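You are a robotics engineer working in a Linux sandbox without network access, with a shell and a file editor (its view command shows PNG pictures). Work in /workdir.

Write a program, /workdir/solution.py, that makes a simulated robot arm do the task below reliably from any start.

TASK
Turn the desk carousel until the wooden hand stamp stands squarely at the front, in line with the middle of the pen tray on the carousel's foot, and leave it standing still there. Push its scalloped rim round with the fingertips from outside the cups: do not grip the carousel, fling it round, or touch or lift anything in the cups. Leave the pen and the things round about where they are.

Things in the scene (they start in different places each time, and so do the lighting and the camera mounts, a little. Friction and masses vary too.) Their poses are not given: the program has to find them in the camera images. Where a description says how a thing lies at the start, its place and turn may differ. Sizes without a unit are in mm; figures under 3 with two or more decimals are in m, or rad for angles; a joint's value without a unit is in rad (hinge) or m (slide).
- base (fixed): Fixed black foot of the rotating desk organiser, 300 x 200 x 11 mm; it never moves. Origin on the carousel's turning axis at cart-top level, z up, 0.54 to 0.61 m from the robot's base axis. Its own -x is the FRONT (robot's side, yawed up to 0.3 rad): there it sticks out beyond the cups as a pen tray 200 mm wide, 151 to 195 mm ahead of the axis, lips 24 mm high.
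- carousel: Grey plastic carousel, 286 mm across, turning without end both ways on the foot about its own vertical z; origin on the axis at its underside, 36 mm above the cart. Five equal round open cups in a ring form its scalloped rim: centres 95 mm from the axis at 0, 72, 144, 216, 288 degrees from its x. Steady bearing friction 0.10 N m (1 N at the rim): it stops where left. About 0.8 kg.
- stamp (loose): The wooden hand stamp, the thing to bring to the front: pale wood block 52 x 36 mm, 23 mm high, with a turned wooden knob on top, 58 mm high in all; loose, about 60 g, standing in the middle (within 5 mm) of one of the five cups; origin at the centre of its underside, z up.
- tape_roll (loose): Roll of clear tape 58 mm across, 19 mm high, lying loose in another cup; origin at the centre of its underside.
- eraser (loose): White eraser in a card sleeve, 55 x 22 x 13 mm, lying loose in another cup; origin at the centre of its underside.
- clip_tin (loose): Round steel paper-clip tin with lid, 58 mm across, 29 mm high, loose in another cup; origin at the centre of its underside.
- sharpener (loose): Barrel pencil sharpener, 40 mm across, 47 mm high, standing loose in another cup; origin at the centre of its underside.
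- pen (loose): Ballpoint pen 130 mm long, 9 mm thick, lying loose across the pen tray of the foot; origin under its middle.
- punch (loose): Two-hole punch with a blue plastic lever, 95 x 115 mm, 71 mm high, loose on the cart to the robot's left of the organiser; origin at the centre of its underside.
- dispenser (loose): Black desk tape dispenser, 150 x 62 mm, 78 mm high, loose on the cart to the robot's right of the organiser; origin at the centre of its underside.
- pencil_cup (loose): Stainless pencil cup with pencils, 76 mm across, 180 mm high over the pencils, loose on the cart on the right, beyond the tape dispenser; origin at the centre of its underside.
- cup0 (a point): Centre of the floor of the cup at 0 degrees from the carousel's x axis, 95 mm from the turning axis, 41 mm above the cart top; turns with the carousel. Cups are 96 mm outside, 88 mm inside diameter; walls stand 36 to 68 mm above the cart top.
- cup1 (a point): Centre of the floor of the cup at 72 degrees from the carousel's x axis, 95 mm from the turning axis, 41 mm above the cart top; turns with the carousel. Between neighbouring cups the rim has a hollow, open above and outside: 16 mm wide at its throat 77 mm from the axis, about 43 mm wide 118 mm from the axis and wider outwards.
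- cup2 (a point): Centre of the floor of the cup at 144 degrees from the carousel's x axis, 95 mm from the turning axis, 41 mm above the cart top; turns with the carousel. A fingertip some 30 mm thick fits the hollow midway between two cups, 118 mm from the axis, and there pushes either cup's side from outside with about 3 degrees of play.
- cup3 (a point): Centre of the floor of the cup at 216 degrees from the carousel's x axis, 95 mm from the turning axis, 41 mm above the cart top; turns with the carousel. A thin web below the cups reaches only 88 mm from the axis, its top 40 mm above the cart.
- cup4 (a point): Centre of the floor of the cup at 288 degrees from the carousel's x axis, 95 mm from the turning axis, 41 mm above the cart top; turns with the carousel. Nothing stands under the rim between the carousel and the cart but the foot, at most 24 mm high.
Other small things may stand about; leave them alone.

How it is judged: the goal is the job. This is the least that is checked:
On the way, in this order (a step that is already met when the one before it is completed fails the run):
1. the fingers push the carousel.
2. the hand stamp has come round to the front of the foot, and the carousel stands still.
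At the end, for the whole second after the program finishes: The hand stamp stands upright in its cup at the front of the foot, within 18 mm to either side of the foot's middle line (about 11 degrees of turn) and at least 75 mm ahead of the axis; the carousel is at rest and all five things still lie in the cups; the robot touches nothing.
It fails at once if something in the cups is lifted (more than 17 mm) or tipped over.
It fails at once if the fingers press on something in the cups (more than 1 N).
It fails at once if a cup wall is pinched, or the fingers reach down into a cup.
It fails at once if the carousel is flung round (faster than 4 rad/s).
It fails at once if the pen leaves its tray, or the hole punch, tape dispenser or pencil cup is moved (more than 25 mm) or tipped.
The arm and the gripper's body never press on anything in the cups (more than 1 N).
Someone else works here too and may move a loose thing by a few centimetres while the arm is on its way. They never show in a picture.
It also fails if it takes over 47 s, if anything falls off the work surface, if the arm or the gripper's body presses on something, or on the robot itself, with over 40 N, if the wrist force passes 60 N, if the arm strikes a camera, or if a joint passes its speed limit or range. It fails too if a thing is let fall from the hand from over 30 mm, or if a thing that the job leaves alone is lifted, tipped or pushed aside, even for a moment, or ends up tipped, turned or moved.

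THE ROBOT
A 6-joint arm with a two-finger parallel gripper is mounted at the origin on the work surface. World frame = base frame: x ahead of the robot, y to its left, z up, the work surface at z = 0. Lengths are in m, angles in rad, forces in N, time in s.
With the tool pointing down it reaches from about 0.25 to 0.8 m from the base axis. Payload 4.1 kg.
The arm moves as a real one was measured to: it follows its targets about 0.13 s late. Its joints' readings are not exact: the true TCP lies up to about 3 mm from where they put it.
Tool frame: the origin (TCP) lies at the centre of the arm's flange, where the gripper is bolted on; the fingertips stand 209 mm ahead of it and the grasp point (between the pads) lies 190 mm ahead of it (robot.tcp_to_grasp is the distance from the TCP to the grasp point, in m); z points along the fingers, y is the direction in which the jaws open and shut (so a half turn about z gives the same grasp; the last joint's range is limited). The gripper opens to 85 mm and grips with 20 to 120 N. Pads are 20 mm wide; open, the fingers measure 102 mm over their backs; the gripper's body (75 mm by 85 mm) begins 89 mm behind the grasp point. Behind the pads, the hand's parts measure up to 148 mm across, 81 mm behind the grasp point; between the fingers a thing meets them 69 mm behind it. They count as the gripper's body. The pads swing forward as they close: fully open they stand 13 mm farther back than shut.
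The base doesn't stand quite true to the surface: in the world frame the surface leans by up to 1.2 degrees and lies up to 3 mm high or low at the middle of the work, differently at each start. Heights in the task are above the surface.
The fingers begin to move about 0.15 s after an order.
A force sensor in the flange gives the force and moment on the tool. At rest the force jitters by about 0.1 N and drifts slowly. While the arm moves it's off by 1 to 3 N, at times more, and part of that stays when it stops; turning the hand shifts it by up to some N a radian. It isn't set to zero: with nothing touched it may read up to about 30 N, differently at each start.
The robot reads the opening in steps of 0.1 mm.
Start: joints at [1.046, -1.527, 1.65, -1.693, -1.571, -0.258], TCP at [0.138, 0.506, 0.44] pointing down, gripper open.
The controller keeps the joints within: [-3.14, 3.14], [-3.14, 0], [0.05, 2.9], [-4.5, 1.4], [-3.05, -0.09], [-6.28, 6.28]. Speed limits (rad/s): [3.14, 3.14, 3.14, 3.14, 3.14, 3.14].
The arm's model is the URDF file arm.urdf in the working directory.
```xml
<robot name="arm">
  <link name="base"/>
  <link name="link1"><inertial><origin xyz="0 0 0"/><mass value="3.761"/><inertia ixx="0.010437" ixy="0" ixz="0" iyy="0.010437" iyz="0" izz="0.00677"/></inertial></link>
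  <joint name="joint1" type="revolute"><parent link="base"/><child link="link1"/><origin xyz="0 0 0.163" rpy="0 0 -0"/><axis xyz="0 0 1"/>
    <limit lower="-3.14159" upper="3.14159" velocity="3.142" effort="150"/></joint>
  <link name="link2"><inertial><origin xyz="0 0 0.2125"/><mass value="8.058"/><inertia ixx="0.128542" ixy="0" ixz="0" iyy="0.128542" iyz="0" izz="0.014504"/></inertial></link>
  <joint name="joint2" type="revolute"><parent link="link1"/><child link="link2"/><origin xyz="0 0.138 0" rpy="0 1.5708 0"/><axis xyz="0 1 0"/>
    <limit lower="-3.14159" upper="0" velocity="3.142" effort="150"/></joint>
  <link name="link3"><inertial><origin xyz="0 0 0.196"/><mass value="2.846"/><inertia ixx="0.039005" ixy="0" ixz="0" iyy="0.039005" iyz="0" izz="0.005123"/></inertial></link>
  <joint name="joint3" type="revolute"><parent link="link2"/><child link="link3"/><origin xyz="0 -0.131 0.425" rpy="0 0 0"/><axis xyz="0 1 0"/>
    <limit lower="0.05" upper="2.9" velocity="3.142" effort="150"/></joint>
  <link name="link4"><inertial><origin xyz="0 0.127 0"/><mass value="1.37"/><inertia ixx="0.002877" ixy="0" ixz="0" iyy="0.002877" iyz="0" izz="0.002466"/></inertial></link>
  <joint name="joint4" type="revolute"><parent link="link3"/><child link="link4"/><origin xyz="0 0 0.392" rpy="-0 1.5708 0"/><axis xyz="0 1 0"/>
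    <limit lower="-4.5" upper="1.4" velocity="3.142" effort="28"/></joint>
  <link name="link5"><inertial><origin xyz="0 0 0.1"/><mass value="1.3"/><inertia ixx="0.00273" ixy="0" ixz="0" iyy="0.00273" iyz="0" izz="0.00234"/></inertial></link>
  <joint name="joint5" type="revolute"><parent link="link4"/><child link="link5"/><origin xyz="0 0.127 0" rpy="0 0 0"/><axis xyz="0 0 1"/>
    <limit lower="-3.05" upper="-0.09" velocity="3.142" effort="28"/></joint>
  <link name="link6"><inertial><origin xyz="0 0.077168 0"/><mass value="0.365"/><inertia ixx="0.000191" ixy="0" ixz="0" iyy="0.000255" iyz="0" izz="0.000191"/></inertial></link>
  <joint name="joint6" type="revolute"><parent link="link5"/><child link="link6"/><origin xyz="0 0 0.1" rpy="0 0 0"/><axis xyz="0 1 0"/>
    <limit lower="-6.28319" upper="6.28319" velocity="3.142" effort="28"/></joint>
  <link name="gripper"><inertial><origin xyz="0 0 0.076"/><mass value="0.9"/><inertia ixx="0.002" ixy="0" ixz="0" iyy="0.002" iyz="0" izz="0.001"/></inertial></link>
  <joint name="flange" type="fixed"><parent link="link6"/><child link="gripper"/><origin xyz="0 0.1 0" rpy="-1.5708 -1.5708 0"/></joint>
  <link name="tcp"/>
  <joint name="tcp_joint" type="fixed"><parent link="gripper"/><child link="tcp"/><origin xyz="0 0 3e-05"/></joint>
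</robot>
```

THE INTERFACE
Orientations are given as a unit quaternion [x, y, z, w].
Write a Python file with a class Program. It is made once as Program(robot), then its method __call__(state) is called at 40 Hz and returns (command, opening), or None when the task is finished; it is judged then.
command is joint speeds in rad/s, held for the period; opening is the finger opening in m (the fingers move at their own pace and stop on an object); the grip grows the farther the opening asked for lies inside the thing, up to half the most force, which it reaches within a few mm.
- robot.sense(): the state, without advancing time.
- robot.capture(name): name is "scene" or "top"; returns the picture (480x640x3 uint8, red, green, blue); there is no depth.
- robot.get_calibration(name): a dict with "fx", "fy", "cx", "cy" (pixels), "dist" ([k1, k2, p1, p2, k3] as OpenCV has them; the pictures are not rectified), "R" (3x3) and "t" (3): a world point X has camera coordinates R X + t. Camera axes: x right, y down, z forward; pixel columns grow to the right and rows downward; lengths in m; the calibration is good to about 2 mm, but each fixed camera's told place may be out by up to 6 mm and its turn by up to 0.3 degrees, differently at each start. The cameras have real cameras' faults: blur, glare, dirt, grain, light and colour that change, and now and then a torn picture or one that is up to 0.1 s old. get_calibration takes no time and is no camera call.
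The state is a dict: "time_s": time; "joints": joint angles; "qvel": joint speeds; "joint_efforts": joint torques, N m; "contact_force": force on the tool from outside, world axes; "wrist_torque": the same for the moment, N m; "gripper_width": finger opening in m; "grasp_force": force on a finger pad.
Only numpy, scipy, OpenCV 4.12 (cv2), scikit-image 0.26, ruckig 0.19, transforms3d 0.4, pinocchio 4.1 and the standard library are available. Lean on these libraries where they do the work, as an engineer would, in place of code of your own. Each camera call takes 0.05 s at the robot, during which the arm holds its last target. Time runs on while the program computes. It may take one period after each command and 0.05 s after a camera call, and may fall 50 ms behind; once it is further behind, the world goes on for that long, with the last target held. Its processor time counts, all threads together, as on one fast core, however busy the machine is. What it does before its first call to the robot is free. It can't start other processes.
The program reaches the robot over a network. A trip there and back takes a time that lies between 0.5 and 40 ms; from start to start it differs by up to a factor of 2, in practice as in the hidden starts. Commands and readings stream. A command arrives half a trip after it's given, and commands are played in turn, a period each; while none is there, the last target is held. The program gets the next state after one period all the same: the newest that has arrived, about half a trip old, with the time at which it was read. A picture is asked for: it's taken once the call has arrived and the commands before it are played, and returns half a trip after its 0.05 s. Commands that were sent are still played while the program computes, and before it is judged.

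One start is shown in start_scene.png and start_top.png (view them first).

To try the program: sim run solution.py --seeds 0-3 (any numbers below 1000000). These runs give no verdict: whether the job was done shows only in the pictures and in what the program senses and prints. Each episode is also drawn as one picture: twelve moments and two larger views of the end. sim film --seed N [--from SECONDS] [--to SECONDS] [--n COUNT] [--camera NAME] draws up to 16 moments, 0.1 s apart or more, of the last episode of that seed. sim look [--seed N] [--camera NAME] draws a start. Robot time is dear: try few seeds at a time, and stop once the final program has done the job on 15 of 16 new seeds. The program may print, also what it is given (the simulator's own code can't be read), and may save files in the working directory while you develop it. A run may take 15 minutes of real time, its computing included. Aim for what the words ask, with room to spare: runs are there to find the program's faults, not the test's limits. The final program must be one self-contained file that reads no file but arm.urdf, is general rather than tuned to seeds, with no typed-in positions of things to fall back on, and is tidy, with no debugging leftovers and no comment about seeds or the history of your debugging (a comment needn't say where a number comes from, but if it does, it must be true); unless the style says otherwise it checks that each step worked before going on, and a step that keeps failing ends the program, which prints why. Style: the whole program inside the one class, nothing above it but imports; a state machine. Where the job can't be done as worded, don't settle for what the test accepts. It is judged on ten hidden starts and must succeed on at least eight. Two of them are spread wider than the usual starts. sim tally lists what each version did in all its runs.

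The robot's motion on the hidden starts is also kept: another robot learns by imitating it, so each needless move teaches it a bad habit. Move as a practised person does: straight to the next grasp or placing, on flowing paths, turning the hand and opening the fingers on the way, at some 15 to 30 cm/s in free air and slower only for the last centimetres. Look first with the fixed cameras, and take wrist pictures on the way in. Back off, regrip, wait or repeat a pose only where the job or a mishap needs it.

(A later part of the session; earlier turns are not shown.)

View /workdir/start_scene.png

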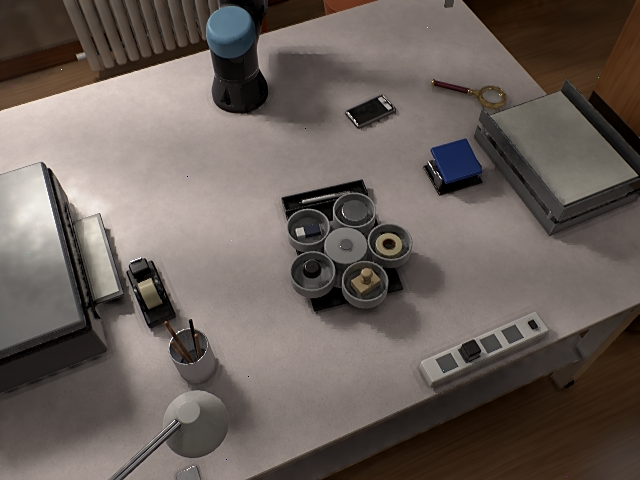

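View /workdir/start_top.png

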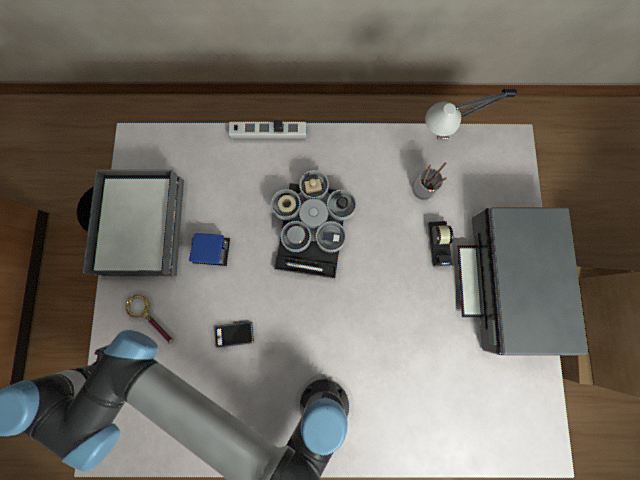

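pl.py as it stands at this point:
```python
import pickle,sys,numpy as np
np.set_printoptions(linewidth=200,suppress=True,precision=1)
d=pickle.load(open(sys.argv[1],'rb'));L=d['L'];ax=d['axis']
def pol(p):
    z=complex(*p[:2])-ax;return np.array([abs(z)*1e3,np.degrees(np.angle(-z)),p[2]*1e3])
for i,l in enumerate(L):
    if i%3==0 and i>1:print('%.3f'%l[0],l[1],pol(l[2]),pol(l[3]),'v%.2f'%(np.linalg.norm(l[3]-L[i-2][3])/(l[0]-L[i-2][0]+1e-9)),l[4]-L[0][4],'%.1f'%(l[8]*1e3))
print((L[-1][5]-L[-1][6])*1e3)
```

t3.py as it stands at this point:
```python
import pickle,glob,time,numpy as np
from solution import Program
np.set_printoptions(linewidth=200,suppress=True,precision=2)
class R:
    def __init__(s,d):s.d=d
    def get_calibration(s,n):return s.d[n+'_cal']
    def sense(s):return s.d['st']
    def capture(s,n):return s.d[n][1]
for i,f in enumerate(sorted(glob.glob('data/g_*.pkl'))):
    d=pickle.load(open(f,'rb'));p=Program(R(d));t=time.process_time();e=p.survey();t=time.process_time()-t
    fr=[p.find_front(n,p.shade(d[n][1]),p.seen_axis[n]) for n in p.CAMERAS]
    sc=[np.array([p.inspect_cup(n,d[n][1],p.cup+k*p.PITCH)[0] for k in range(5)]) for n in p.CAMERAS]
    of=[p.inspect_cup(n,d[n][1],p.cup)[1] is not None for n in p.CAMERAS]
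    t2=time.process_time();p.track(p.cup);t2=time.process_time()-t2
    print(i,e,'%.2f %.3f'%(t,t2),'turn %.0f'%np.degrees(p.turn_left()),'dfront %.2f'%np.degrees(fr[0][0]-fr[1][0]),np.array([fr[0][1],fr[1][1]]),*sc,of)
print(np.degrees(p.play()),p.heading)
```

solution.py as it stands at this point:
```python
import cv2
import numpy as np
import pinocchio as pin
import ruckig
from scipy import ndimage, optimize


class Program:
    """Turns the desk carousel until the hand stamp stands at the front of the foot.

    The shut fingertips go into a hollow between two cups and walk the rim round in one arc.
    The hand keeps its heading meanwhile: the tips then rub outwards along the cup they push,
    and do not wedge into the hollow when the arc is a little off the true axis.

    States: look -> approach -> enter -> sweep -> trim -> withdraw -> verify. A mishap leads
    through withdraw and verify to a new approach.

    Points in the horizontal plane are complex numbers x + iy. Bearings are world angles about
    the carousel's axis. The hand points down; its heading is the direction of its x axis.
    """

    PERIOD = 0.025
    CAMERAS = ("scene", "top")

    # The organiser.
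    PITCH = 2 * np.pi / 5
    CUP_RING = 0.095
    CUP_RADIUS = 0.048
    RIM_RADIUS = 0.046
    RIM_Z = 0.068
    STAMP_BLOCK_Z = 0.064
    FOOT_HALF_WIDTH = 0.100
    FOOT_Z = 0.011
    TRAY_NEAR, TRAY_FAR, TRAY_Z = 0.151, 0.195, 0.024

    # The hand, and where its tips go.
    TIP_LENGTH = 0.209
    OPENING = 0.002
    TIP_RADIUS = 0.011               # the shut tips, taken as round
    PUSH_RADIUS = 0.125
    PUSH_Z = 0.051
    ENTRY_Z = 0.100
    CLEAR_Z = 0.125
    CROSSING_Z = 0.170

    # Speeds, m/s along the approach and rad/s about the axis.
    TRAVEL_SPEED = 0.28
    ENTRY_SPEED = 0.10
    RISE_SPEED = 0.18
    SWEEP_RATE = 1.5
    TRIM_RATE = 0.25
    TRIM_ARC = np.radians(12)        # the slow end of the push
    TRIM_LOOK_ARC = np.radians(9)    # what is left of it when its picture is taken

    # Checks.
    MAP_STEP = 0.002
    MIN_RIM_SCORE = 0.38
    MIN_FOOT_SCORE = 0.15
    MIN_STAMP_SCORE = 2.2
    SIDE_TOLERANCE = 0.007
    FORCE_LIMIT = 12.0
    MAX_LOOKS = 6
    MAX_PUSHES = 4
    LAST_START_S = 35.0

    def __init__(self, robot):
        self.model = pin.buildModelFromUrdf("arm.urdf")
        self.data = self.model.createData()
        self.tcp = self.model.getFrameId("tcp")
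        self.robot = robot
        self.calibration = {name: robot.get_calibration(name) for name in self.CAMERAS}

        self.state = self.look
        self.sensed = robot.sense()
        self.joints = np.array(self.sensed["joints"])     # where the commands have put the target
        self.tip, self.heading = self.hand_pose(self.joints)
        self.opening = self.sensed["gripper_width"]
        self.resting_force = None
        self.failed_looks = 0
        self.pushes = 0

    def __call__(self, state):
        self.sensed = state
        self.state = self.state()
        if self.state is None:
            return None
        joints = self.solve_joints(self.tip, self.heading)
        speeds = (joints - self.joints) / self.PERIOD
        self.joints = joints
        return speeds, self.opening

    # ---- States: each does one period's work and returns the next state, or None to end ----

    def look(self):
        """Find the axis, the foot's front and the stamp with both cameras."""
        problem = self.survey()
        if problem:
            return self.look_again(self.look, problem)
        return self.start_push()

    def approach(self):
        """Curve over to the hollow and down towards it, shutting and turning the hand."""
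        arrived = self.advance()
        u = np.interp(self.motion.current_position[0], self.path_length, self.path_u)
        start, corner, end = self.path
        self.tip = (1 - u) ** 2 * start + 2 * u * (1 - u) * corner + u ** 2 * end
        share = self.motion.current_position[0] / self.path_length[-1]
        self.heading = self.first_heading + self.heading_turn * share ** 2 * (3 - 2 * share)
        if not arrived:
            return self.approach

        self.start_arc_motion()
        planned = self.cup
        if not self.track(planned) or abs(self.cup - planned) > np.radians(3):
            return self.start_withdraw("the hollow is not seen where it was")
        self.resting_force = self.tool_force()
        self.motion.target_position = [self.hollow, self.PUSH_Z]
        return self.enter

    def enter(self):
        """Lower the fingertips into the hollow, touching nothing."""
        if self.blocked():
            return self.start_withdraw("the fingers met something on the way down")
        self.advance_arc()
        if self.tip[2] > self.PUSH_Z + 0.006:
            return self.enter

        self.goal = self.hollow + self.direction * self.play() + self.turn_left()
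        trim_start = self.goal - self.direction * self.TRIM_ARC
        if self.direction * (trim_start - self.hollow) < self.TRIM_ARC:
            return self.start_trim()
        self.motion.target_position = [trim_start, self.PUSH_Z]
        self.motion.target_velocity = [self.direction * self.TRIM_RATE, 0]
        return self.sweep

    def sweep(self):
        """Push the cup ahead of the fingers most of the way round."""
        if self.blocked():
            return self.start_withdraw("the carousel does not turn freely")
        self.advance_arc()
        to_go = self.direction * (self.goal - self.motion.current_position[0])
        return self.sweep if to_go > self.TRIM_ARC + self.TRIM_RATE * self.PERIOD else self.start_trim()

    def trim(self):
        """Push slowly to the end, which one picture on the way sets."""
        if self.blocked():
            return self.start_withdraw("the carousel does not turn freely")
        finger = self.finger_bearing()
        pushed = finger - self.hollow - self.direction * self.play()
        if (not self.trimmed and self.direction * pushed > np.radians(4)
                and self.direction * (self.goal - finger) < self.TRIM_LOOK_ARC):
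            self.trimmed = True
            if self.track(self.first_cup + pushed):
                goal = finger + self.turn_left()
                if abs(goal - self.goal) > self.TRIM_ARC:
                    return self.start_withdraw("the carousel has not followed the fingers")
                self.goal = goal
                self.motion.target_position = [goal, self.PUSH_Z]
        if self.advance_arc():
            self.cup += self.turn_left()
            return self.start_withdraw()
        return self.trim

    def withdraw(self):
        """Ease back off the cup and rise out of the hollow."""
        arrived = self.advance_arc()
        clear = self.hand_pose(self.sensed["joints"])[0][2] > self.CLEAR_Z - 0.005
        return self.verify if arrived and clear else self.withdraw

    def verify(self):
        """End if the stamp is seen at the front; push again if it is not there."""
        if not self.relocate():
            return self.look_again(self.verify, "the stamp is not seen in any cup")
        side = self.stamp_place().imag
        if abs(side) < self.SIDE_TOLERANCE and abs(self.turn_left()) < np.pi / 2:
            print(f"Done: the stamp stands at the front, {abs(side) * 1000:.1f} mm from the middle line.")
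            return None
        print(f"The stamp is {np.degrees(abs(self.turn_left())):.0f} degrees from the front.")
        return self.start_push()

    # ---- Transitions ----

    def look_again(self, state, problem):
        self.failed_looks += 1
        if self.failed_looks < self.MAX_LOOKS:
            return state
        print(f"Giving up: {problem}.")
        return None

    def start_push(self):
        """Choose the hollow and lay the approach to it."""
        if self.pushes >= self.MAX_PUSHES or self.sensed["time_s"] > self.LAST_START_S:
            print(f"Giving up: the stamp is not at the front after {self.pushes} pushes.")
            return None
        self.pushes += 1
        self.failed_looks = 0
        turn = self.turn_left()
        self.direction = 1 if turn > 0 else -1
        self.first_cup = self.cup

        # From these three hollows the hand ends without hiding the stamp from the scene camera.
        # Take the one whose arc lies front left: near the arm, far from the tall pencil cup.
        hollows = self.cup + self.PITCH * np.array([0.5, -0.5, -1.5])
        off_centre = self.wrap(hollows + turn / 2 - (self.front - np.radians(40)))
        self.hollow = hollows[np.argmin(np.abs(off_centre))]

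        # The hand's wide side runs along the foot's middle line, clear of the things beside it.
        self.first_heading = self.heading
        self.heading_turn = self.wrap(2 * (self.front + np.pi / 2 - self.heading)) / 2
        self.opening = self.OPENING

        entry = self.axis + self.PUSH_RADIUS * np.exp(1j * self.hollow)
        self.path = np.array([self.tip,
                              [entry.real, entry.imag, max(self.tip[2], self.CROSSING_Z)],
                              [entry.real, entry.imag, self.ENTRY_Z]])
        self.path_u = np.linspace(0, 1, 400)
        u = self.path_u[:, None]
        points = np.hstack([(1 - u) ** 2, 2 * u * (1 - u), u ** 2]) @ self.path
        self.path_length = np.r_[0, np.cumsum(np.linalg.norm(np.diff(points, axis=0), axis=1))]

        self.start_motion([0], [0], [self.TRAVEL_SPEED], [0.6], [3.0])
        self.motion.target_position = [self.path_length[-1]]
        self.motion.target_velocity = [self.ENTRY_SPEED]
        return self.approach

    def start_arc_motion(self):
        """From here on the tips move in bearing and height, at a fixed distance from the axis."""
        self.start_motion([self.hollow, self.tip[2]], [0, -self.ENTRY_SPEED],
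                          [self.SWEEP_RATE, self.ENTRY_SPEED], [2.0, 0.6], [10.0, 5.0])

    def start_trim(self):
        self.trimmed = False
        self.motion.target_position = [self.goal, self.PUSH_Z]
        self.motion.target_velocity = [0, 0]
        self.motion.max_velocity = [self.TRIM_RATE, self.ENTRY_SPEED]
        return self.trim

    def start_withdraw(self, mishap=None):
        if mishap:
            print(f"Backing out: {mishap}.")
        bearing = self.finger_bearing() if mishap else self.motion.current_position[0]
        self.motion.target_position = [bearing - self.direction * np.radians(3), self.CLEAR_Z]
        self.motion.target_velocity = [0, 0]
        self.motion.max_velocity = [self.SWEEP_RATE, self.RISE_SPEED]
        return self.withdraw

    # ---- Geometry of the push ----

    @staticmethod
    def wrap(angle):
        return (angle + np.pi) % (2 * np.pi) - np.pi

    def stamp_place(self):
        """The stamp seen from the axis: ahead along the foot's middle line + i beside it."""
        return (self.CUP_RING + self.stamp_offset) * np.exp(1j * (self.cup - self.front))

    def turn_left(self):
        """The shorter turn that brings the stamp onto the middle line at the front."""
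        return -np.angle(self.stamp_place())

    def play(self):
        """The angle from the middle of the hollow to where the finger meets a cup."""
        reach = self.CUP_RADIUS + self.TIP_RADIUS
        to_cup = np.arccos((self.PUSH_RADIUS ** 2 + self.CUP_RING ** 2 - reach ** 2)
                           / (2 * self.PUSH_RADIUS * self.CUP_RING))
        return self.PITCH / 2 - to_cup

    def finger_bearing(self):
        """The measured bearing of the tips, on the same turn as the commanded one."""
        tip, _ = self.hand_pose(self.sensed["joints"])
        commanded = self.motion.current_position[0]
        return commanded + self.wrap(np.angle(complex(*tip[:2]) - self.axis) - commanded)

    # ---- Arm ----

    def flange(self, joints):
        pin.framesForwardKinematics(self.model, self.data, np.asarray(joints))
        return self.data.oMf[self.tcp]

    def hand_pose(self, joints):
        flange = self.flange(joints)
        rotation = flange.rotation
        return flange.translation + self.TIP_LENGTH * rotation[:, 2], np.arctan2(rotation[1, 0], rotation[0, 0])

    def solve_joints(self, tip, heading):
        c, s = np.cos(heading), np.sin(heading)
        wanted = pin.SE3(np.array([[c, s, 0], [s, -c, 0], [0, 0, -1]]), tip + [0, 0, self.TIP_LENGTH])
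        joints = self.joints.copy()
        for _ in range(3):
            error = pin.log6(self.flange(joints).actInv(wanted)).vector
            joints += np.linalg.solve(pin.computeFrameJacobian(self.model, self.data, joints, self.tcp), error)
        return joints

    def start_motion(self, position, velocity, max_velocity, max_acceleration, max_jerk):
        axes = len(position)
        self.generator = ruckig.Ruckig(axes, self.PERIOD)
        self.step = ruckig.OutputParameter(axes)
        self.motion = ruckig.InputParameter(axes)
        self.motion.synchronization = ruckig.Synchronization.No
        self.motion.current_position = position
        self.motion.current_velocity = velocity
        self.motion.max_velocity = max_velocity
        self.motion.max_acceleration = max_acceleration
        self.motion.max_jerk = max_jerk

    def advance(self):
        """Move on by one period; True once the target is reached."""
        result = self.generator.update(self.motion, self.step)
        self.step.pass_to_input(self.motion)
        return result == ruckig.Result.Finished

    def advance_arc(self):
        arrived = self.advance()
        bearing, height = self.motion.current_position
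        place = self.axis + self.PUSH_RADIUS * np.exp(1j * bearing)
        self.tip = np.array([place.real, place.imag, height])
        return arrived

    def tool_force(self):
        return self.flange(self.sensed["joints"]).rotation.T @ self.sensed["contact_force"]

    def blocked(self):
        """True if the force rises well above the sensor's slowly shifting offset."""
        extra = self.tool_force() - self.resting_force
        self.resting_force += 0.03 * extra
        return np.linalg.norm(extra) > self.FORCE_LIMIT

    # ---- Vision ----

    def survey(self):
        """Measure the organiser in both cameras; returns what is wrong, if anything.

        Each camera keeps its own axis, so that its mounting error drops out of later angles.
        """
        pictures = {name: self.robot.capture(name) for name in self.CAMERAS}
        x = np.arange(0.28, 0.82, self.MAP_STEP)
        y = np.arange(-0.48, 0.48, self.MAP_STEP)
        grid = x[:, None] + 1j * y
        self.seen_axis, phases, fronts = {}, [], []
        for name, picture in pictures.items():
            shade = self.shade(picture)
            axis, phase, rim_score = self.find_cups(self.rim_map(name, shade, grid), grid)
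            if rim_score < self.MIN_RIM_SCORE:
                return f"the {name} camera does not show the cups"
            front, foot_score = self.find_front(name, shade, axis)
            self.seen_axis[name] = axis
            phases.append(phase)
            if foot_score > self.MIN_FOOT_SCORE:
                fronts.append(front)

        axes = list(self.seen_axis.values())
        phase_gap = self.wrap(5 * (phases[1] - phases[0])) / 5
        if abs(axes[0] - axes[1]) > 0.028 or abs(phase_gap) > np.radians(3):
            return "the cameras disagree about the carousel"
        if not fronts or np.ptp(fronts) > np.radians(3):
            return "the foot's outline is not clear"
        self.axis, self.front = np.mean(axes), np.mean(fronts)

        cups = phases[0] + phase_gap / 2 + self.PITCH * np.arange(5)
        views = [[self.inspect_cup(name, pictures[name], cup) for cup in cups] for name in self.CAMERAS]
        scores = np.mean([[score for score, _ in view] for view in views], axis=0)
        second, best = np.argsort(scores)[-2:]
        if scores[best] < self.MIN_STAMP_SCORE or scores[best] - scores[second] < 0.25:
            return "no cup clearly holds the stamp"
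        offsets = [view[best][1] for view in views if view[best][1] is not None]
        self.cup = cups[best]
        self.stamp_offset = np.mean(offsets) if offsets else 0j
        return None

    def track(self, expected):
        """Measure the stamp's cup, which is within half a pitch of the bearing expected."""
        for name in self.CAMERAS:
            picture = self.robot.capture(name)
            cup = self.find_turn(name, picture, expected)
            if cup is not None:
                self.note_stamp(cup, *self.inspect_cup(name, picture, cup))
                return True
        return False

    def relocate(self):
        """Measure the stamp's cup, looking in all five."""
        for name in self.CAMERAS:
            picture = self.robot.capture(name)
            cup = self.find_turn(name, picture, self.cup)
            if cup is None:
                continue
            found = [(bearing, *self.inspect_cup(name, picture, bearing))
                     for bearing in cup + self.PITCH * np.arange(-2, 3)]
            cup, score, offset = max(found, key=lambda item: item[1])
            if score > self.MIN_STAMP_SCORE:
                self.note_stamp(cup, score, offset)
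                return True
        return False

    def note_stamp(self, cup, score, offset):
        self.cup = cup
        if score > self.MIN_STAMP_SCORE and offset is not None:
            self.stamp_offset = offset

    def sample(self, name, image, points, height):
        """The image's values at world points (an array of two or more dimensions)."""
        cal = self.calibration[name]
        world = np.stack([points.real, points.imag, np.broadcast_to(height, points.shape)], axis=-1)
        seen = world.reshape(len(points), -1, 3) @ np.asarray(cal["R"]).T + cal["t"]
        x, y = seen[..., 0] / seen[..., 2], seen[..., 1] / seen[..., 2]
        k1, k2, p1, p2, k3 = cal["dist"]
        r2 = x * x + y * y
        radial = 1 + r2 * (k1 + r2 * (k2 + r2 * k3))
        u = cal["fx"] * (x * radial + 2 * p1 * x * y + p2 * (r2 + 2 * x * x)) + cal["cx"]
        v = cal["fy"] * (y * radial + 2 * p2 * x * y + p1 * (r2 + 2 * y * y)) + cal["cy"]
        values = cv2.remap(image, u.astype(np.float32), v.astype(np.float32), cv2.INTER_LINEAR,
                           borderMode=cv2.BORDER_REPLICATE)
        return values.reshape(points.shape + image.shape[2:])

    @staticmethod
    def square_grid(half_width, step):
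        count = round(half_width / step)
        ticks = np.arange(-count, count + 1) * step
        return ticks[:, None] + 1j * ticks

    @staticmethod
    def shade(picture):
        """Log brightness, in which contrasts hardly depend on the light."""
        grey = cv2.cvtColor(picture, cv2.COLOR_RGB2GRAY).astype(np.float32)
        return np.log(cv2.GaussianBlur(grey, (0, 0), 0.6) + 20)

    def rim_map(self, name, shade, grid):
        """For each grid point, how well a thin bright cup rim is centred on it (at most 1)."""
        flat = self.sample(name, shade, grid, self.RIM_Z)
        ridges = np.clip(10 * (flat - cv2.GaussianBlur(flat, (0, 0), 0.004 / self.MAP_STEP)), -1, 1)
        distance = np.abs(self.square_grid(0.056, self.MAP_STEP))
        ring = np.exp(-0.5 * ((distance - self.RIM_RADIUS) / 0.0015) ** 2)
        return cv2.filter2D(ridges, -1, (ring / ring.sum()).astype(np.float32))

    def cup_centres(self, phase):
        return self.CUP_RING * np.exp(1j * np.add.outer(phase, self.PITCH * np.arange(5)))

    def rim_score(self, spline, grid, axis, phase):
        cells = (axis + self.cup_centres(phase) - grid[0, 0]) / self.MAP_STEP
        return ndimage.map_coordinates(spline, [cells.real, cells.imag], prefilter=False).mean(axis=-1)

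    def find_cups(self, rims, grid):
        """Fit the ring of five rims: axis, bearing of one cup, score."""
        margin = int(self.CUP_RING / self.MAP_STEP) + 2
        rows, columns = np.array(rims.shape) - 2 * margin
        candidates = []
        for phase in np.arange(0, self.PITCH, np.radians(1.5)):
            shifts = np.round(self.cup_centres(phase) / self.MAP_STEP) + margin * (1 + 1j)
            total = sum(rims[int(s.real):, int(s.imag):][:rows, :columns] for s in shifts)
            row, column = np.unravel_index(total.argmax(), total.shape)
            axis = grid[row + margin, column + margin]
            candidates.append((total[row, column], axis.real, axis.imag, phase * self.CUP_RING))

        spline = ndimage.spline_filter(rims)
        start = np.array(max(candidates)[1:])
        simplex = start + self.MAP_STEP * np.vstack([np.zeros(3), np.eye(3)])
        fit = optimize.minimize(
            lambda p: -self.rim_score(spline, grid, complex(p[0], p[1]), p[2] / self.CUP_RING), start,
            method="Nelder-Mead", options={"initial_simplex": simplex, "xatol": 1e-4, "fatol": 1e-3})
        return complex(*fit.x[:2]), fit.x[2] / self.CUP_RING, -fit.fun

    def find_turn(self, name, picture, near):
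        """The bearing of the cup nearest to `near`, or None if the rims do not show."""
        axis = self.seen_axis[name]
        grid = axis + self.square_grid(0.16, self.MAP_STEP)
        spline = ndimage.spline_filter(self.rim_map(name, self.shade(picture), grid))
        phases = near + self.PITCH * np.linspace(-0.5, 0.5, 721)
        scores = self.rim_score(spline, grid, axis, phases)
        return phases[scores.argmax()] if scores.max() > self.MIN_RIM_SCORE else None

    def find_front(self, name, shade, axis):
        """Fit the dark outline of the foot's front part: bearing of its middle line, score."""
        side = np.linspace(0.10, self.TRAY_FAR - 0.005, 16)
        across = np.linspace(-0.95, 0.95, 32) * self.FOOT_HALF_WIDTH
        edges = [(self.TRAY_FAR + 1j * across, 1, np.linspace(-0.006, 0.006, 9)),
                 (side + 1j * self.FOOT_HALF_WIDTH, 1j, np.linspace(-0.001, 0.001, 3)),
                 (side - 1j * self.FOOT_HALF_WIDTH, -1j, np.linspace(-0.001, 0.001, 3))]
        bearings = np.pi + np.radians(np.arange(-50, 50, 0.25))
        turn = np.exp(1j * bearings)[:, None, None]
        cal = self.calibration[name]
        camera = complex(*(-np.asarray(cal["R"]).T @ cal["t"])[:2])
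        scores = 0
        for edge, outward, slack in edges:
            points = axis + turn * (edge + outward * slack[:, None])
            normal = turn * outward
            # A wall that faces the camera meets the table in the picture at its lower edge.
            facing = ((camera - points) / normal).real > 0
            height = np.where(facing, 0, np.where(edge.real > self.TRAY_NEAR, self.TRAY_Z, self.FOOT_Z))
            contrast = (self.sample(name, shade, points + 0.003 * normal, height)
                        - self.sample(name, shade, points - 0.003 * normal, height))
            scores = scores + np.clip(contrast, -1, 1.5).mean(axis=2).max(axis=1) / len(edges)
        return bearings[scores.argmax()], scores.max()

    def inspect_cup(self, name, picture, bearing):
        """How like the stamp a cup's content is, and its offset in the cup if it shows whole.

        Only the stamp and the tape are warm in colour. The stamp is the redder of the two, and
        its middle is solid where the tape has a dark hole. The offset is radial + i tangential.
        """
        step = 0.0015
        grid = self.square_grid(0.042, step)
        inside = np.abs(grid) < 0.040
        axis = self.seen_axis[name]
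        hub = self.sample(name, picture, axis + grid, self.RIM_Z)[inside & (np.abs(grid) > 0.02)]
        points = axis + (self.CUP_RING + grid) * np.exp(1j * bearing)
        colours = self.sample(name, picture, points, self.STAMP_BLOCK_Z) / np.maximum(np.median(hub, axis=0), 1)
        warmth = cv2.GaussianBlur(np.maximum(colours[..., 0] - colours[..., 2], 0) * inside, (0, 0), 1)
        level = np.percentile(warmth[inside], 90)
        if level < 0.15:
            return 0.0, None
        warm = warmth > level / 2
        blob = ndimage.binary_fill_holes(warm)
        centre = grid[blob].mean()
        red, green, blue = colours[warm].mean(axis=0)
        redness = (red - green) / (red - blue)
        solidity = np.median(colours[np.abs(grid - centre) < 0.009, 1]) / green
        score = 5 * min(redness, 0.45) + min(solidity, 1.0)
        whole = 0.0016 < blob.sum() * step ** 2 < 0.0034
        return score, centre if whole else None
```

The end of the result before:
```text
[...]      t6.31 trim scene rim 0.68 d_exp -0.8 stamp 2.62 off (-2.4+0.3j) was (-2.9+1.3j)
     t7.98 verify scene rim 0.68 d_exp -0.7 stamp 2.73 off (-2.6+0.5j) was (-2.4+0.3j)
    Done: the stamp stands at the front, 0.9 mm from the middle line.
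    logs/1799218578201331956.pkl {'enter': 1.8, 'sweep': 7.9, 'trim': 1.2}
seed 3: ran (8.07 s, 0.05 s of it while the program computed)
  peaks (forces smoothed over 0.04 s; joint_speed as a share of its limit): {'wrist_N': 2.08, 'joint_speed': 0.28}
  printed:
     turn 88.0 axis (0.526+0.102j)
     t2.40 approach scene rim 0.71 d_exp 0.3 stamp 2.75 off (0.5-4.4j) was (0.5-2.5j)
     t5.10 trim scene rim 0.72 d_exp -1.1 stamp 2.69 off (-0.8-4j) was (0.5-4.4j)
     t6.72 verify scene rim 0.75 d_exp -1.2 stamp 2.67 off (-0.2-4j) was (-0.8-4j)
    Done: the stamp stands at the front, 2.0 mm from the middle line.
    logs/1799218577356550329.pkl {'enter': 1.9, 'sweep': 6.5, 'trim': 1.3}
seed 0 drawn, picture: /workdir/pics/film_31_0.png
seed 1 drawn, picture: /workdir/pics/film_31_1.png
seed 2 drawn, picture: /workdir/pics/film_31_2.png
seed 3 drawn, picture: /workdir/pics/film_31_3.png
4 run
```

```bash
cd /workdir; cat > zoom.py <<'E'
import pickle,sys,numpy as np,cv2
T=[]
for f in sys.argv[1:]:
    d=pickle.load(open(f,'rb'));c=d['cal']['scene'];ax=d['seen']['scene'];col=[]
    def pr(p,z):
        X=c['R']@[p.real,p.imag,z]+c['t'];return np.array([c['fx']*X[0]/X[2]+c['cx'],c['fy']*X[1]/X[2]+c['cy']])
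    u,v=pr(ax-.04,.08).astype(int)
    for t,n,p in d['P'][-3:]:
        col.append(cv2.resize((255*(p[v-80:v+80,u-80:u+80,::-1]/255)**.7).astype(np.uint8),(480,480),interpolation=cv2.INTER_CUBIC))
    T.append(cv2.vconcat(col))
cv2.imwrite('z.png',cv2.hconcat(T))
E
python zoom.py $(ls logs/*.pkl | tail -4); python pl.py logs/1799218578201331956.pkl | grep sweep
```

View /workdir/z.png

```text
3.358 sweep [ 125.  -120.7   52.1] [ 125.  -120.8   62.8] v0.10 [ 0.6 -1.3 -0.4] 2.1
3.433 sweep [ 125.  -120.5   51. ] [ 124.9 -120.7   56.8] v0.08 [ 0.8 -1.5  0.3] 2.1
3.508 sweep [ 125.  -119.7   51. ] [ 125.  -120.6   53.2] v0.04 [ 0.3 -0.9 -0.3] 2.1
3.583 sweep [ 125.  -118.3   51. ] [ 124.9 -120.3   51.6] v0.02 [ 0.2 -1.1 -0.3] 2.1
3.658 sweep [ 125.  -116.3   51. ] [ 124.9 -119.4   51.1] v0.03 [ 0.3 -1.2  0.3] 2.1
3.733 sweep [ 125.  -113.6   51. ] [ 124.9 -118.    51. ] v0.04 [ 0.1 -1.2 -0.2] 2.1
3.808 sweep [ 125.  -110.2   51. ] [ 124.9 -116.    51. ] v0.06 [ 1.1 -1.1 -0.3] 2.1
3.883 sweep [ 125.  -106.3   51. ] [ 124.9 -113.3   51. ] v0.08 [ 0.8 -1.  -0.5] 2.1
3.958 sweep [ 125.  -101.6   51. ] [ 124.8 -110.    51. ] v0.10 [-2.4  5.9  2.9] 1.9
4.033 sweep [125.  -96.4  51. ] [ 124.7 -106.1   51.1] v0.12 [-0.1  1.   0.6] 1.9
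4.108 sweep [125.  -90.5  51. ] [ 124.7 -101.5   51.1] v0.14 [ 0.5  0.5 -0.2] 1.9
4.183 sweep [125.  -84.2  51. ] [124.6 -96.2  51.1] v0.16 [ 1.1 -0.9 -0.6] 1.9
4.258 sweep [125.  -77.8  51. ] [124.5 -90.4  51.2] v0.17 [0.4 1.6 0. ] 1.9
4.333 sweep [125.  -71.4  51. ] [124.4 -84.3  51.2] v0.18 [1.2 1.2 0.2] 1.9
4.408 sweep [125.  -64.9  51. ] [124.2 -77.9  51.2] v0.18 [ 1.2 -0.7  0.1] 1.9
4.483 sweep [125.  -58.5  51. ] [124.2 -71.5  51.2] v0.19 [ 1.9 -0.8 -0.4] 1.9
4.558 sweep [125. -52.  51.] [124.2 -65.   51.3] v0.19 [1.9 0.5 0.4] 1.9
4.633 sweep [125.  -45.6  51. ] [124.1 -58.6  51.3] v0.19 [ 1.6 -0.2 -0.6] 1.9
4.708 sweep [125.  -39.1  51. ] [124.1 -52.1  51.3] v0.19 [ 1.2 -0.3 -0.8] 1.9
4.783 sweep [125.  -32.7  51. ] [124.1 -45.7  51.3] v0.19 [ 2.1 -0.3  0.1] 1.9
4.858 sweep [125.  -26.2  51. ] [124.  -39.2  51.3] v0.19 [1.9 0.4 0.9] 1.9
4.933 sweep [125.  -19.8  51. ] [124.  -32.8  51.2] v0.19 [ 2.1 -1.3  0.6] 2.1
5.008 sweep [125.  -13.3  51. ] [124.  -26.3  51.2] v0.19 [ 1.6 -0.8  1.3] 2.1
5.083 sweep [125.   -6.9  51. ] [124.  -19.9  51.2] v0.19 [ 2.2 -0.7  1.4] 2.1
5.158 sweep [125.   -0.5  51. ] [124.  -13.4  51.1] v0.19 [ 2.  -1.8 -0. ] 2.1
5.233 sweep [125.    5.8  51. ] [124.   -7.   51.1] v0.19 [ 2.5 -1.3  0.6] 2.1
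5.308 sweep [125.   11.6  51. ] [124.   -0.6  51.1] v0.18 [ 2.7 -1.7  1.2] 2.1
5.383 sweep [125.   16.8  51. ] [124.1   5.5  51.1] v0.18 [ 2.2 -1.9  1.2] 2.1
5.458 sweep [125.   21.3  51. ] [124.2  11.2  51. ] v0.16 [ 1.4 -1.9  0.4] 2.1
5.533 sweep [125.   25.2  51. ] [124.3  16.4  51. ] v0.15 [ 1.8 -2.6 -0.2] 2.1
5.608 sweep [125.   28.5  51. ] [124.5  20.9  51. ] v0.13 [ 1.8 -1.9 -0.1] 2.1
5.683 sweep [125.   31.1  51. ] [124.6  24.9  51. ] v0.11 [ 0.9 -1.4  0.3] 2.1
5.758 sweep [125.   33.1  51. ] [124.7  28.1  51. ] v0.09 [ 1.2 -1.4 -0.4] 2.1
5.833 sweep [125.   34.6  51. ] [124.8  30.8  51. ] v0.07 [ 1.5 -1.6 -0.2] 2.1
5.908 sweep [125.   35.7  51. ] [124.9  32.8  51. ] v0.06 [ 1.4 -1.6 -0.2] 2.1
```

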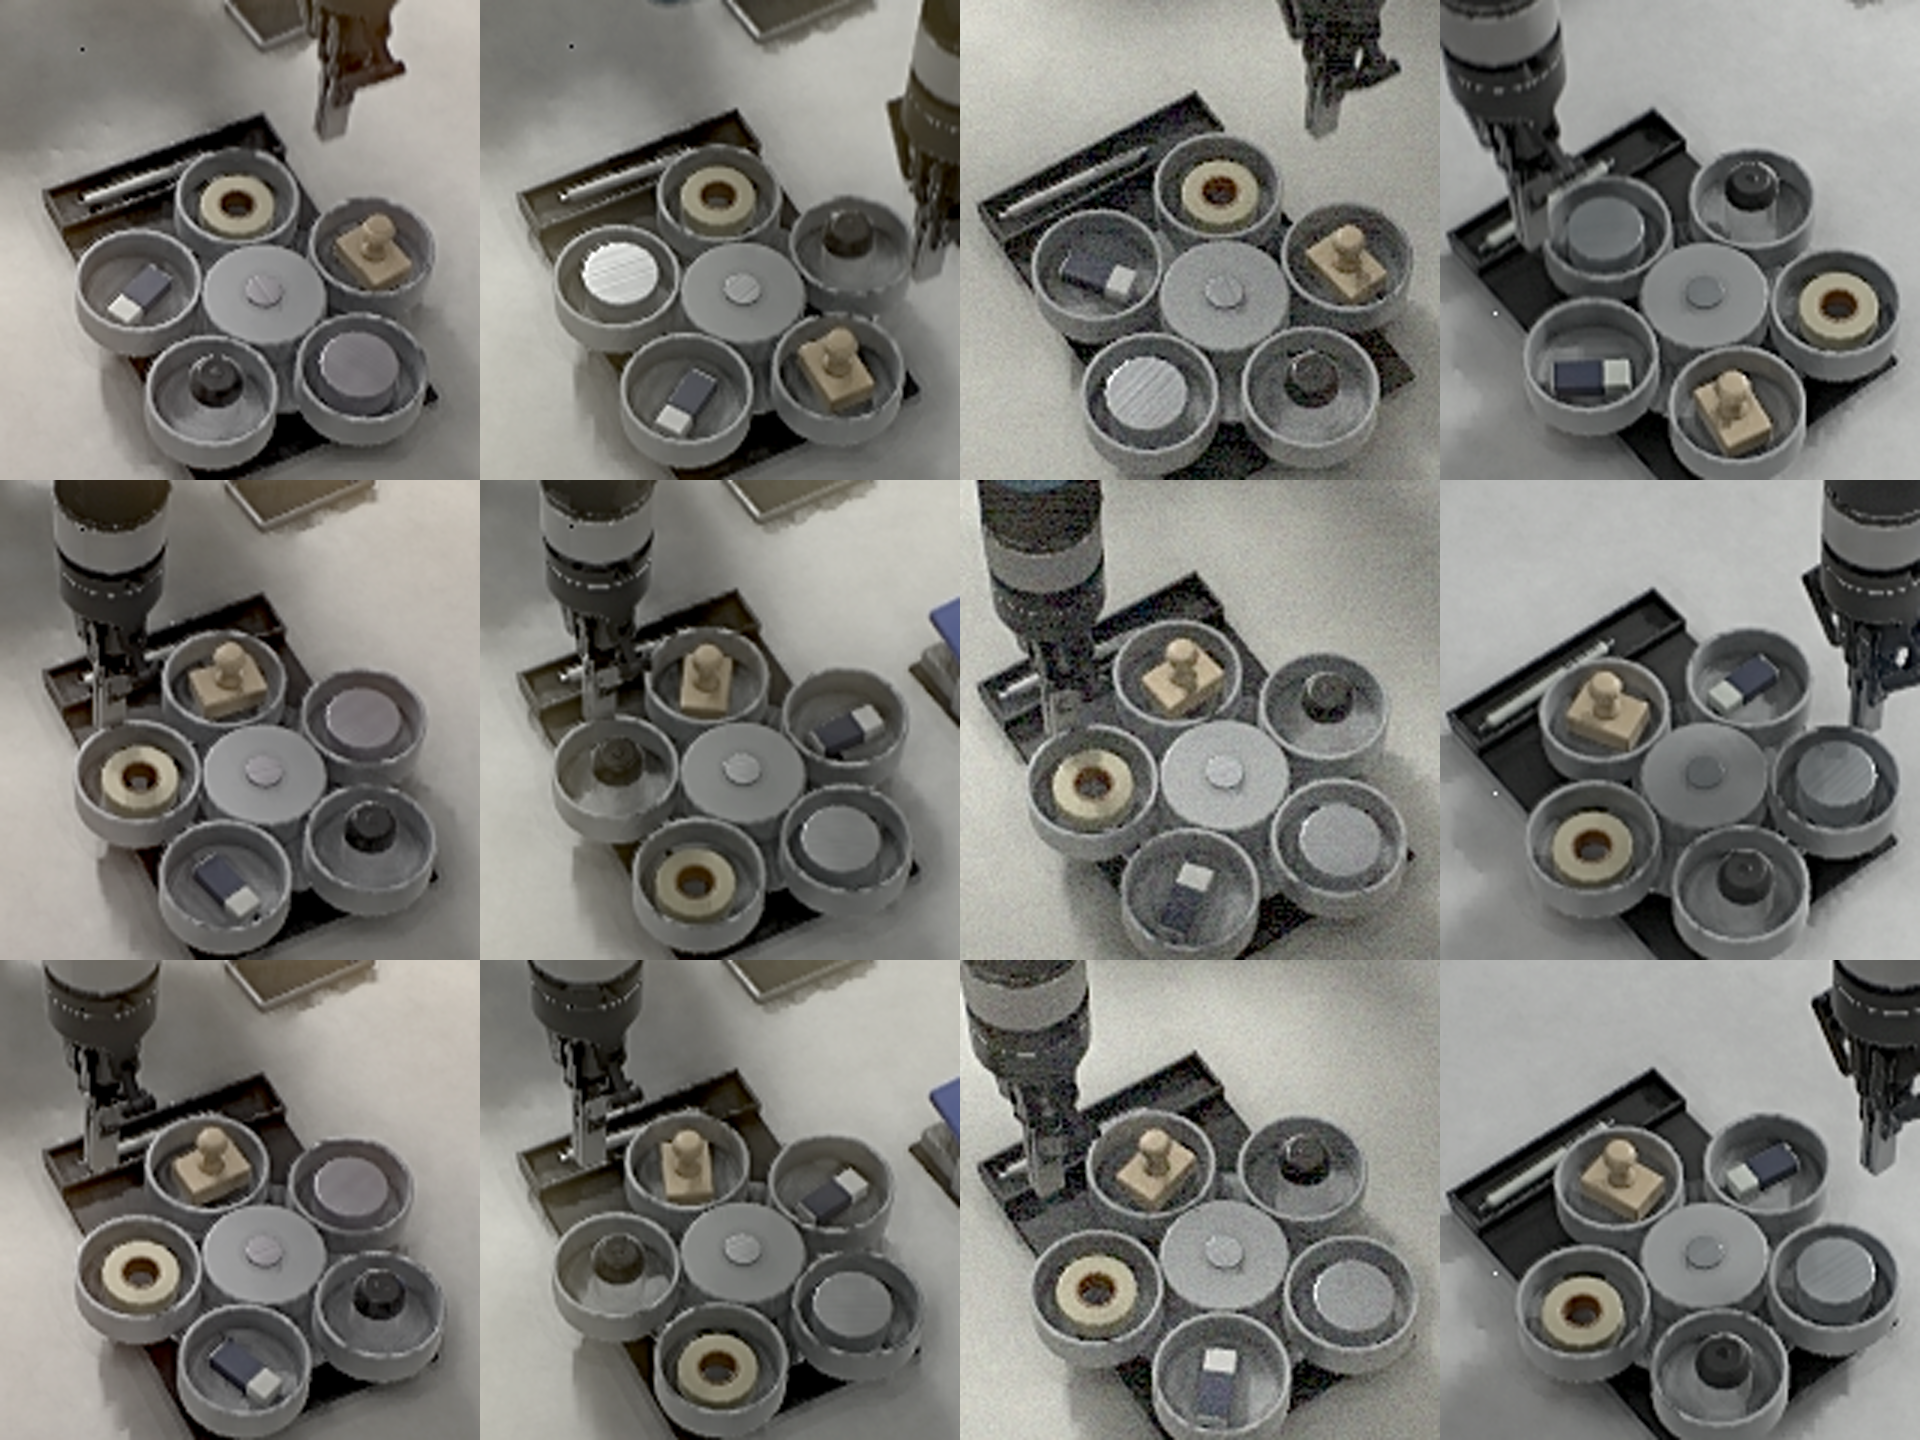

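```bash
cd /workdir; python - <<'E'
s=open('solution.py').read()
def rep(a,b):
    global s
    assert s.count(a)==1,(s.count(a),a)
    s=s.replace(a,b)
def between(a,b,new):
    global s
    i=s.index(a);j=s.index(b,i) if b else len(s);s=s[:i]+new+s[j:]
rep("    SWEEP_RATE = 1.5\n","    TOUCH_RATE = 0.5\n    SWEEP_RATE = 1.5\n")
rep("    MIN_STAMP_SCORE = 2.2\n",'    MIN_WARMTH = 0.17\n    MIN_STAMP_SCORE = {"scene": 2.25, "top": 2.5}\n')
rep("FORCE_LIMIT = 12.0","FORCE_LIMIT = 15.0")
rep("[self.SWEEP_RATE, self.ENTRY_SPEED], [2.0","[self.TOUCH_RATE, self.ENTRY_SPEED], [2.0")
between("    def sweep(self)","    def withdraw(self)",'''    def sweep(self):
        """Meet the cup gently, then push it most of the way round."""
        self.cup = self.first_cup + self.direction * self.pushed()
        if self.blocked():
            return self.start_withdraw("the carousel does not turn freely")
        bearing = self.motion.current_position[0]
        if self.direction * (bearing - self.hollow) > self.play():
            self.motion.max_velocity = [self.SWEEP_RATE, self.ENTRY_SPEED]
        self.advance_arc()
        to_go = self.direction * (self.goal - self.motion.current_position[0])
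        return self.sweep if to_go > self.TRIM_ARC + self.TRIM_RATE * self.PERIOD else self.start_trim()

    def trim(self):
        """Push slowly to the end, which one picture on the way sets."""
        if self.blocked():
            return self.start_withdraw("the carousel does not turn freely")
        finger = self.finger_bearing()
        if (not self.trimmed and self.pushed() > np.radians(4)
                and self.direction * (self.goal - finger) < self.TRIM_LOOK_ARC):
            self.trimmed = True
            if self.track(self.first_cup + self.direction * self.pushed()):
                # The picture was taken between the readings before and after it.
                self.sensed = self.robot.sense()
                goal = (finger + self.finger_bearing()) / 2 + self.turn_left()
                if abs(goal - self.goal) > self.TRIM_ARC:
                    return self.start_withdraw("the carousel has not followed the fingers")
                self.goal = goal
                self.motion.target_position = [goal, self.PUSH_Z]
        if self.advance_arc():
            self.cup += self.turn_left()
            return self.start_withdraw()
        return self.trim

''')
between("        if not self.relocate():","    # ---- Transitions",'''        if not self.track(self.cup):
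            return self.look_again(self.verify, "the cups are not seen")
        place = self.stamp_place()
        if place.real < 0 or abs(place.imag) > self.SIDE_TOLERANCE:
            print(f"The stamp is {np.degrees(abs(self.turn_left())):.0f} degrees from the front.")
            return self.start_push()
        if not self.stamp_seen:
            return self.look_again(self.verify, "the stamp is not seen in the front cup")
        print(f"Done: the stamp stands at the front, {abs(place.imag) * 1000:.1f} mm from the middle line.")
        return None

''')
rep("""        self.path = np.array([self.tip,
                              [entry.real, entry.imag, max(self.tip[2], self.CROSSING_Z)],
""","""        arch = min(self.CLEAR_Z + 0.3 * abs(entry - complex(*self.tip[:2])), self.CROSSING_Z)
        self.path = np.array([self.tip,
                              [entry.real, entry.imag, max(self.tip[2], arch)],
""")
between("        if mishap:\n","        self.motion.target_position = [bearing -",'''        bearing = self.motion.current_position[0]
        if mishap:
            print(f"Backing out: {mishap}.")
            bearing = self.finger_bearing()
            self.motion.max_acceleration = [15.0, 2.0]
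            self.motion.max_jerk = [300.0, 40.0]
''')
rep("    def finger_bearing(self):",'''    def pushed(self):
        """How far the fingers should have turned the carousel in this push."""
        return max(self.direction * (self.finger_bearing() - self.hollow) - self.play(), 0)

    def finger_bearing(self):''')
between("        views = [[","    def sample(",'''        views = [[self.inspect_cup(name, pictures[name], cup) for name in self.CAMERAS] for cup in cups]
        warmth, score = np.mean([[view[:2] for view in pair] for pair in views], axis=1).T
        tape, stamp = sorted(np.argsort(warmth)[-2:], key=lambda index: score[index])
        if warmth[stamp] < self.MIN_WARMTH or score[stamp] - score[tape] < 0.25:
            return "no cup clearly holds the stamp"
        offsets = [offset for _, _, offset in views[stamp] if offset is not None]
        self.cup = cups[stamp]
        self.stamp_offset = np.mean(offsets) if offsets else 0j
        return None

    def track(self, expected):
        """Measure the bearing of the stamp's cup; False if no camera shows the rims.

        If the stamp itself is hidden, its cup is taken to be the one nearest to `expected`.
        """
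        for name in self.CAMERAS:
            picture = self.robot.capture(name)
            nearest = self.find_turn(name, picture, expected)
            if nearest is None:
                continue
            self.cup, self.stamp_seen = nearest, False
            for cup in nearest + self.PITCH * np.array([0, 1, -1, 2, -2]):
                warmth, score, offset = self.inspect_cup(name, picture, cup)
                if warmth < self.MIN_WARMTH or score < self.MIN_STAMP_SCORE[name]:
                    continue
                if offset is not None:
                    self.cup, self.stamp_offset = cup, offset
                if self.cup == cup:
                    self.stamp_seen = True
                    break
            return True
        return False

''')
rep('''"""How like the stamp a cup's content is, and its offset in the cup if it shows whole.''','''"""A cup's content: its warmth, its likeness to the stamp, its offset if it shows whole.''')
rep("""        if level < 0.15:
            return 0.0, None
""","""        if level < 0.05:
            return level, 0.0, None
""")
rep("return score, centre if whole","return level, score, centre if whole")
open('solution.py','w').write(s)
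E
sed -i 's/a,b=s.inspect_cup/w,a,b=s.inspect_cup/' tail.txt
sed -i 's/p.cup+k\*p.PITCH)\[0\] for k/p.cup+k*p.PITCH)[1] for k/; s/p.cup)\[1\] is not/p.cup)[2] is not/; s/,\*sc,of)/,*sc,of,p.stamp_seen)/' t3.py; python t3.py | cut -c1-170
cat > fault.txt <<'E'

B2=Program
class Program(B2):
    def survey(s):
        r=B2.survey(s); s.cup+=np.radians(6); return r       # as if it were turned after the look
    def blocked(s):
        return B2.blocked(s) or (s.pushes==2 and s.pushed()>0.45)   # false jam
    def trim(s):
        was=s.trimmed; r=B2.trim(s)
        if s.pushes==3 and s.trimmed and not was:            # overshoot
            s.goal+=s.direction*np.radians(9); s.motion.target_position=[s.goal,s.PUSH_Z]
        return r
E
cat solution.py tail.txt fault.txt > dbgf.py; sim run dbgf.py --seeds 4-5
```

```text
0 None 0.24 0.013 turn -153 dfront -0.75 [0.96 0.67] [2.6  1.65 0.   0.   0.  ] [3.09 1.84 3.05 3.25 3.25] [True, True] True
1 None 0.22 0.010 turn 104 dfront 0.75 [0.81 0.79] [2.73 1.94 0.   0.   0.  ] [3.25 2.28 2.88 3.25 3.1 ] [True, True] True
2 None 0.21 0.013 turn 84 dfront 0.25 [0.98 0.83] [2.74 1.72 0.   0.   0.  ] [3.17 1.93 3.15 2.94 0.  ] [True, True] True
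3 None 0.22 0.012 turn 88 dfront 0.25 [0.82 0.92] [2.72 1.71 3.13 0.   0.  ] [2.97 1.67 3.25 2.88 3.25] [True, True] True
4 None 0.22 0.012 turn -55 dfront 1.25 [0.85 0.69] [2.49 0.   1.87 0.   0.  ] [3.02 2.84 2.09 3.25 2.88] [True, True] True
5 None 0.24 0.012 turn 160 dfront 0.00 [0.79 1.07] [2.66 2.6  1.75 2.64 0.  ] [3.13 2.94 1.53 3.25 2.78] [True, True] True
6 None 0.27 0.014 turn 93 dfront 0.50 [0.83 0.96] [2.68 0.   0.   0.   1.66] [2.98 3.25 2.92 2.76 1.64] [True, True] True
7 None 0.21 0.013 turn -133 dfront 0.00 [1.   0.92] [2.62 1.73 0.   0.   0.  ] [2.96 1.73 2.95 2.99 3.25] [True, True] True
8 None 0.20 0.009 turn 54 dfront 0.00 [0.92 0.89] [2.53 0.   0.   1.74 0.  ] [2.83 2.94 2.86 2.04 3.25] [True, True] True
9 None 0.22 0.013 turn -92 dfront 0.00 [0.94 0.83] [2.69 0.   1.84 0.   0.  ] [2.95 3.11 1.83 3.25 2.8 ] [True, True] True
10 None 0.23 0.011 turn 97 dfront 0.25 [1.02 0.61] [2.59 0.   0.   1.87 0.  ] [2.83 3.25 0.   2.28 0.  ] [True, True] True
11 None 0.21 0.011 turn -82 dfront 0.50 [0.92 0.94] [2.7  0.   0.   1.73 0.  ] [3.04 2.91 2.73 1.56 3.25] [True, True] True
12 None 0.22 0.010 turn -77 dfront 0.75 [0.67 0.84] [2.74 1.86 0.   0.   0.  ] [3.12 2.   3.25 2.94 1.32] [True, True] True
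13 None 0.22 0.009 turn -59 dfront 0.25 [0.75 0.78] [2.7  0.   0.   1.92 0.  ] [3.17 2.72 3.25 1.78 2.81] [True, True] True
14 None 0.23 0.011 turn 122 dfront -0.25 [0.93 0.85] [2.59 1.85 0.   0.   0.  ] [3.02 1.66 3.25 2.72 2.84] [True, True] True
15 None 0.23 0.010 turn -140 dfront 0.00 [0.81 0.81] [2.57 0.   0.   0.   1.79] [3.07 2.82 2.96 3.25 1.7 ] [True, True] True
16 None 0.19 0.010 turn -134 dfront -0.25 [0.58 0.78] [2.68 0.   1.9  0.   0.  ] [2.75 2.77 1.43 2.62 2.76] [True, True] True
17 None 0.18 0.012 turn 110 dfront 0.50 [1.01 1.01] [2.68 0.   1.74 0.   0.  ] [2.94 2.32 1.71 2.92 3.25] [True, True] True
18 None 0.18 0.012 turn 161 dfront -0.25 [0.58 1.01] [2.62 2.68 1.96 3.25 0.  ] [3.05 2.79 1.97 3.04 3.25] [True, True] True
19 None 0.19 0.015 turn 169 dfront 0.25 [0.85 0.8 ] [2.69 1.8  0.   0.   0.  ] [3.11 1.68 3.25 2.71 2.91] [True, True] True
20 None 0.22 0.013 turn -64 dfront 0.25 [0.9  0.92] [2.72 0.   1.83 0.   0.  ] [3.23 0.   2.2  3.25 2.68] [True, True] True
21 None 0.17 0.012 turn -77 dfront -0.25 [0.43 0.91] [2.83 1.95 0.   0.   0.  ] [2.99 1.88 3.25 2.72 2.89] [True, True] True
22 None 0.20 0.013 turn -105 dfront 0.25 [0.54 0.64] [2.81 1.8  3.09 3.12 3.04] [3.1  1.93 2.91 0.   3.25] [True, True] True
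23 None 0.20 0.013 turn 125 dfront 0.50 [0.98 0.82] [2.58 1.84 0.   0.   0.  ] [3.05 2.14 2.8  3.11 3.25] [True, True] True
9.040387174173976 1.3039956747690047
seed 4: ran (17.85 s, 0.09 s of it while the program computed)
  peaks (forces smoothed over 0.04 s; joint_speed as a share of its limit): {'wrist_N': 2.07, 'joint_speed': 0.23}
  printed:
     turn 78.0 axis (0.502+0.064j)
     t2.77 approach scene rim 0.71 d_exp -5.9 stamp 2.74 off (0.5-1.4j) was (0.3-1.3j)
    Backing out: the hollow is not seen where it was.
     t3.29 verify scene rim 0.71 d_exp 0.0 stamp 2.78 off (0.5-1.5j) was (0.5-1.4j)
    The stamp is 84 degrees from the front.
     t4.44 approach scene rim 0.69 d_exp 0.0 stamp 2.67 off (0.8-1.4j) was (0.5-1.5j)
    Backing out: the carousel does not turn freely.
     t6.84 verify scene rim 0.63 d_exp 10.1 stamp 2.64 off (2.3-0.8j) was (0.8-1.4j)
    The stamp is 47 degrees from the front.
     t8.00 approach scene rim 0.69 d_exp 0.0 stamp 2.68 off (2-0.4j) was (2.3-0.8j)
     t10.38 trim scene rim 0.69 d_exp -0.3 stamp 2.70 off (3-2.1j) was (2-0.4j)
     t12.68 verify scene rim 0.63 d_exp 7.4 stamp 2.63 off (2-2.4j) was (3-2.1j)
    The stamp is 7 degrees from the front.
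     t13.28 approach scene rim 0.62 d_exp 0.0 stamp 2.66 off (2-2.4j) was (2-2.4j)
     t15.00 trim scene rim 0.64 d_exp 4.1 stamp 2.69 off (1.9-2.3j) was (2-2.4j)
     t16.50 verify scene rim 0.68 d_exp 2.9 stamp 2.71 off (2.4-2.4j) was (1.9-2.3j)
    Done: the stamp stands at the front, 4.9 mm from the middle line.
    logs/1799218727685654755.pkl {'enter': 2.2, 'sweep': 6.5, 'trim': 3.0}
seed 5: ran (16.48 s, 0.07 s of it while the program computed)
  peaks (forces smoothed over 0.04 s; joint_speed as a share of its limit): {'wrist_N': 2.73, 'joint_speed': 0.21}
  printed:
     turn -62.0 axis (0.562+0.164j)
     t2.38 approach scene rim 0.79 d_exp -5.6 stamp 2.61 off (-1.3-5.8j) was (-2.5-4j)
    Backing out: the hollow is not seen where it was.
     t2.90 verify scene rim 0.81 d_exp 0.0 stamp 2.57 off (-1.7-5.5j) was (-1.3-5.8j)
    The stamp is 55 degrees from the front.
     t4.03 approach scene rim 0.82 d_exp 0.0 stamp 2.54 off (-2.1-4.9j) was (-1.7-5.5j)
    Backing out: the carousel does not turn freely.
     t6.47 verify scene rim 0.79 d_exp -3.7 stamp 2.40 off (-1.5-4j) was (-2.1-4.9j)
    The stamp is 25 degrees from the front.
     t6.97 approach scene rim 0.77 d_exp 0.0 stamp 2.48 off (-1.2-4j) was (-1.5-4j)
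     t8.93 trim scene rim 0.75 d_exp 3.9 stamp 2.72 off (-2.2-3.7j) was (-1.2-4j)
     t11.40 verify scene rim 0.80 d_exp -9.7 stamp 2.55 off (-1.1-4.3j) was (-2.2-3.7j)
    The stamp is 10 degrees from the front.
     t12.01 approach scene rim 0.80 d_exp 0.0 stamp 2.58 off (-1.7-4.7j) was (-1.1-4.3j)
     t13.73 trim scene rim 0.78 d_exp 2.6 stamp 2.52 off (0.8-4.1j) was (-1.7-4.7j)
     t15.13 verify scene rim 0.80 d_exp 0.8 stamp 2.67 off (-1.9-4.1j) was (0.8-4.1j)
    Done: the stamp stands at the front, 1.2 mm from the middle line.
    logs/1799218722439821417.pkl {'enter': 1.7, 'sweep': 7.8, 'trim': 2.8}
seed 4 drawn, picture: /workdir/pics/film_33_4.png
seed 5 drawn, picture: /workdir/pics/film_33_5.png
2 run
```

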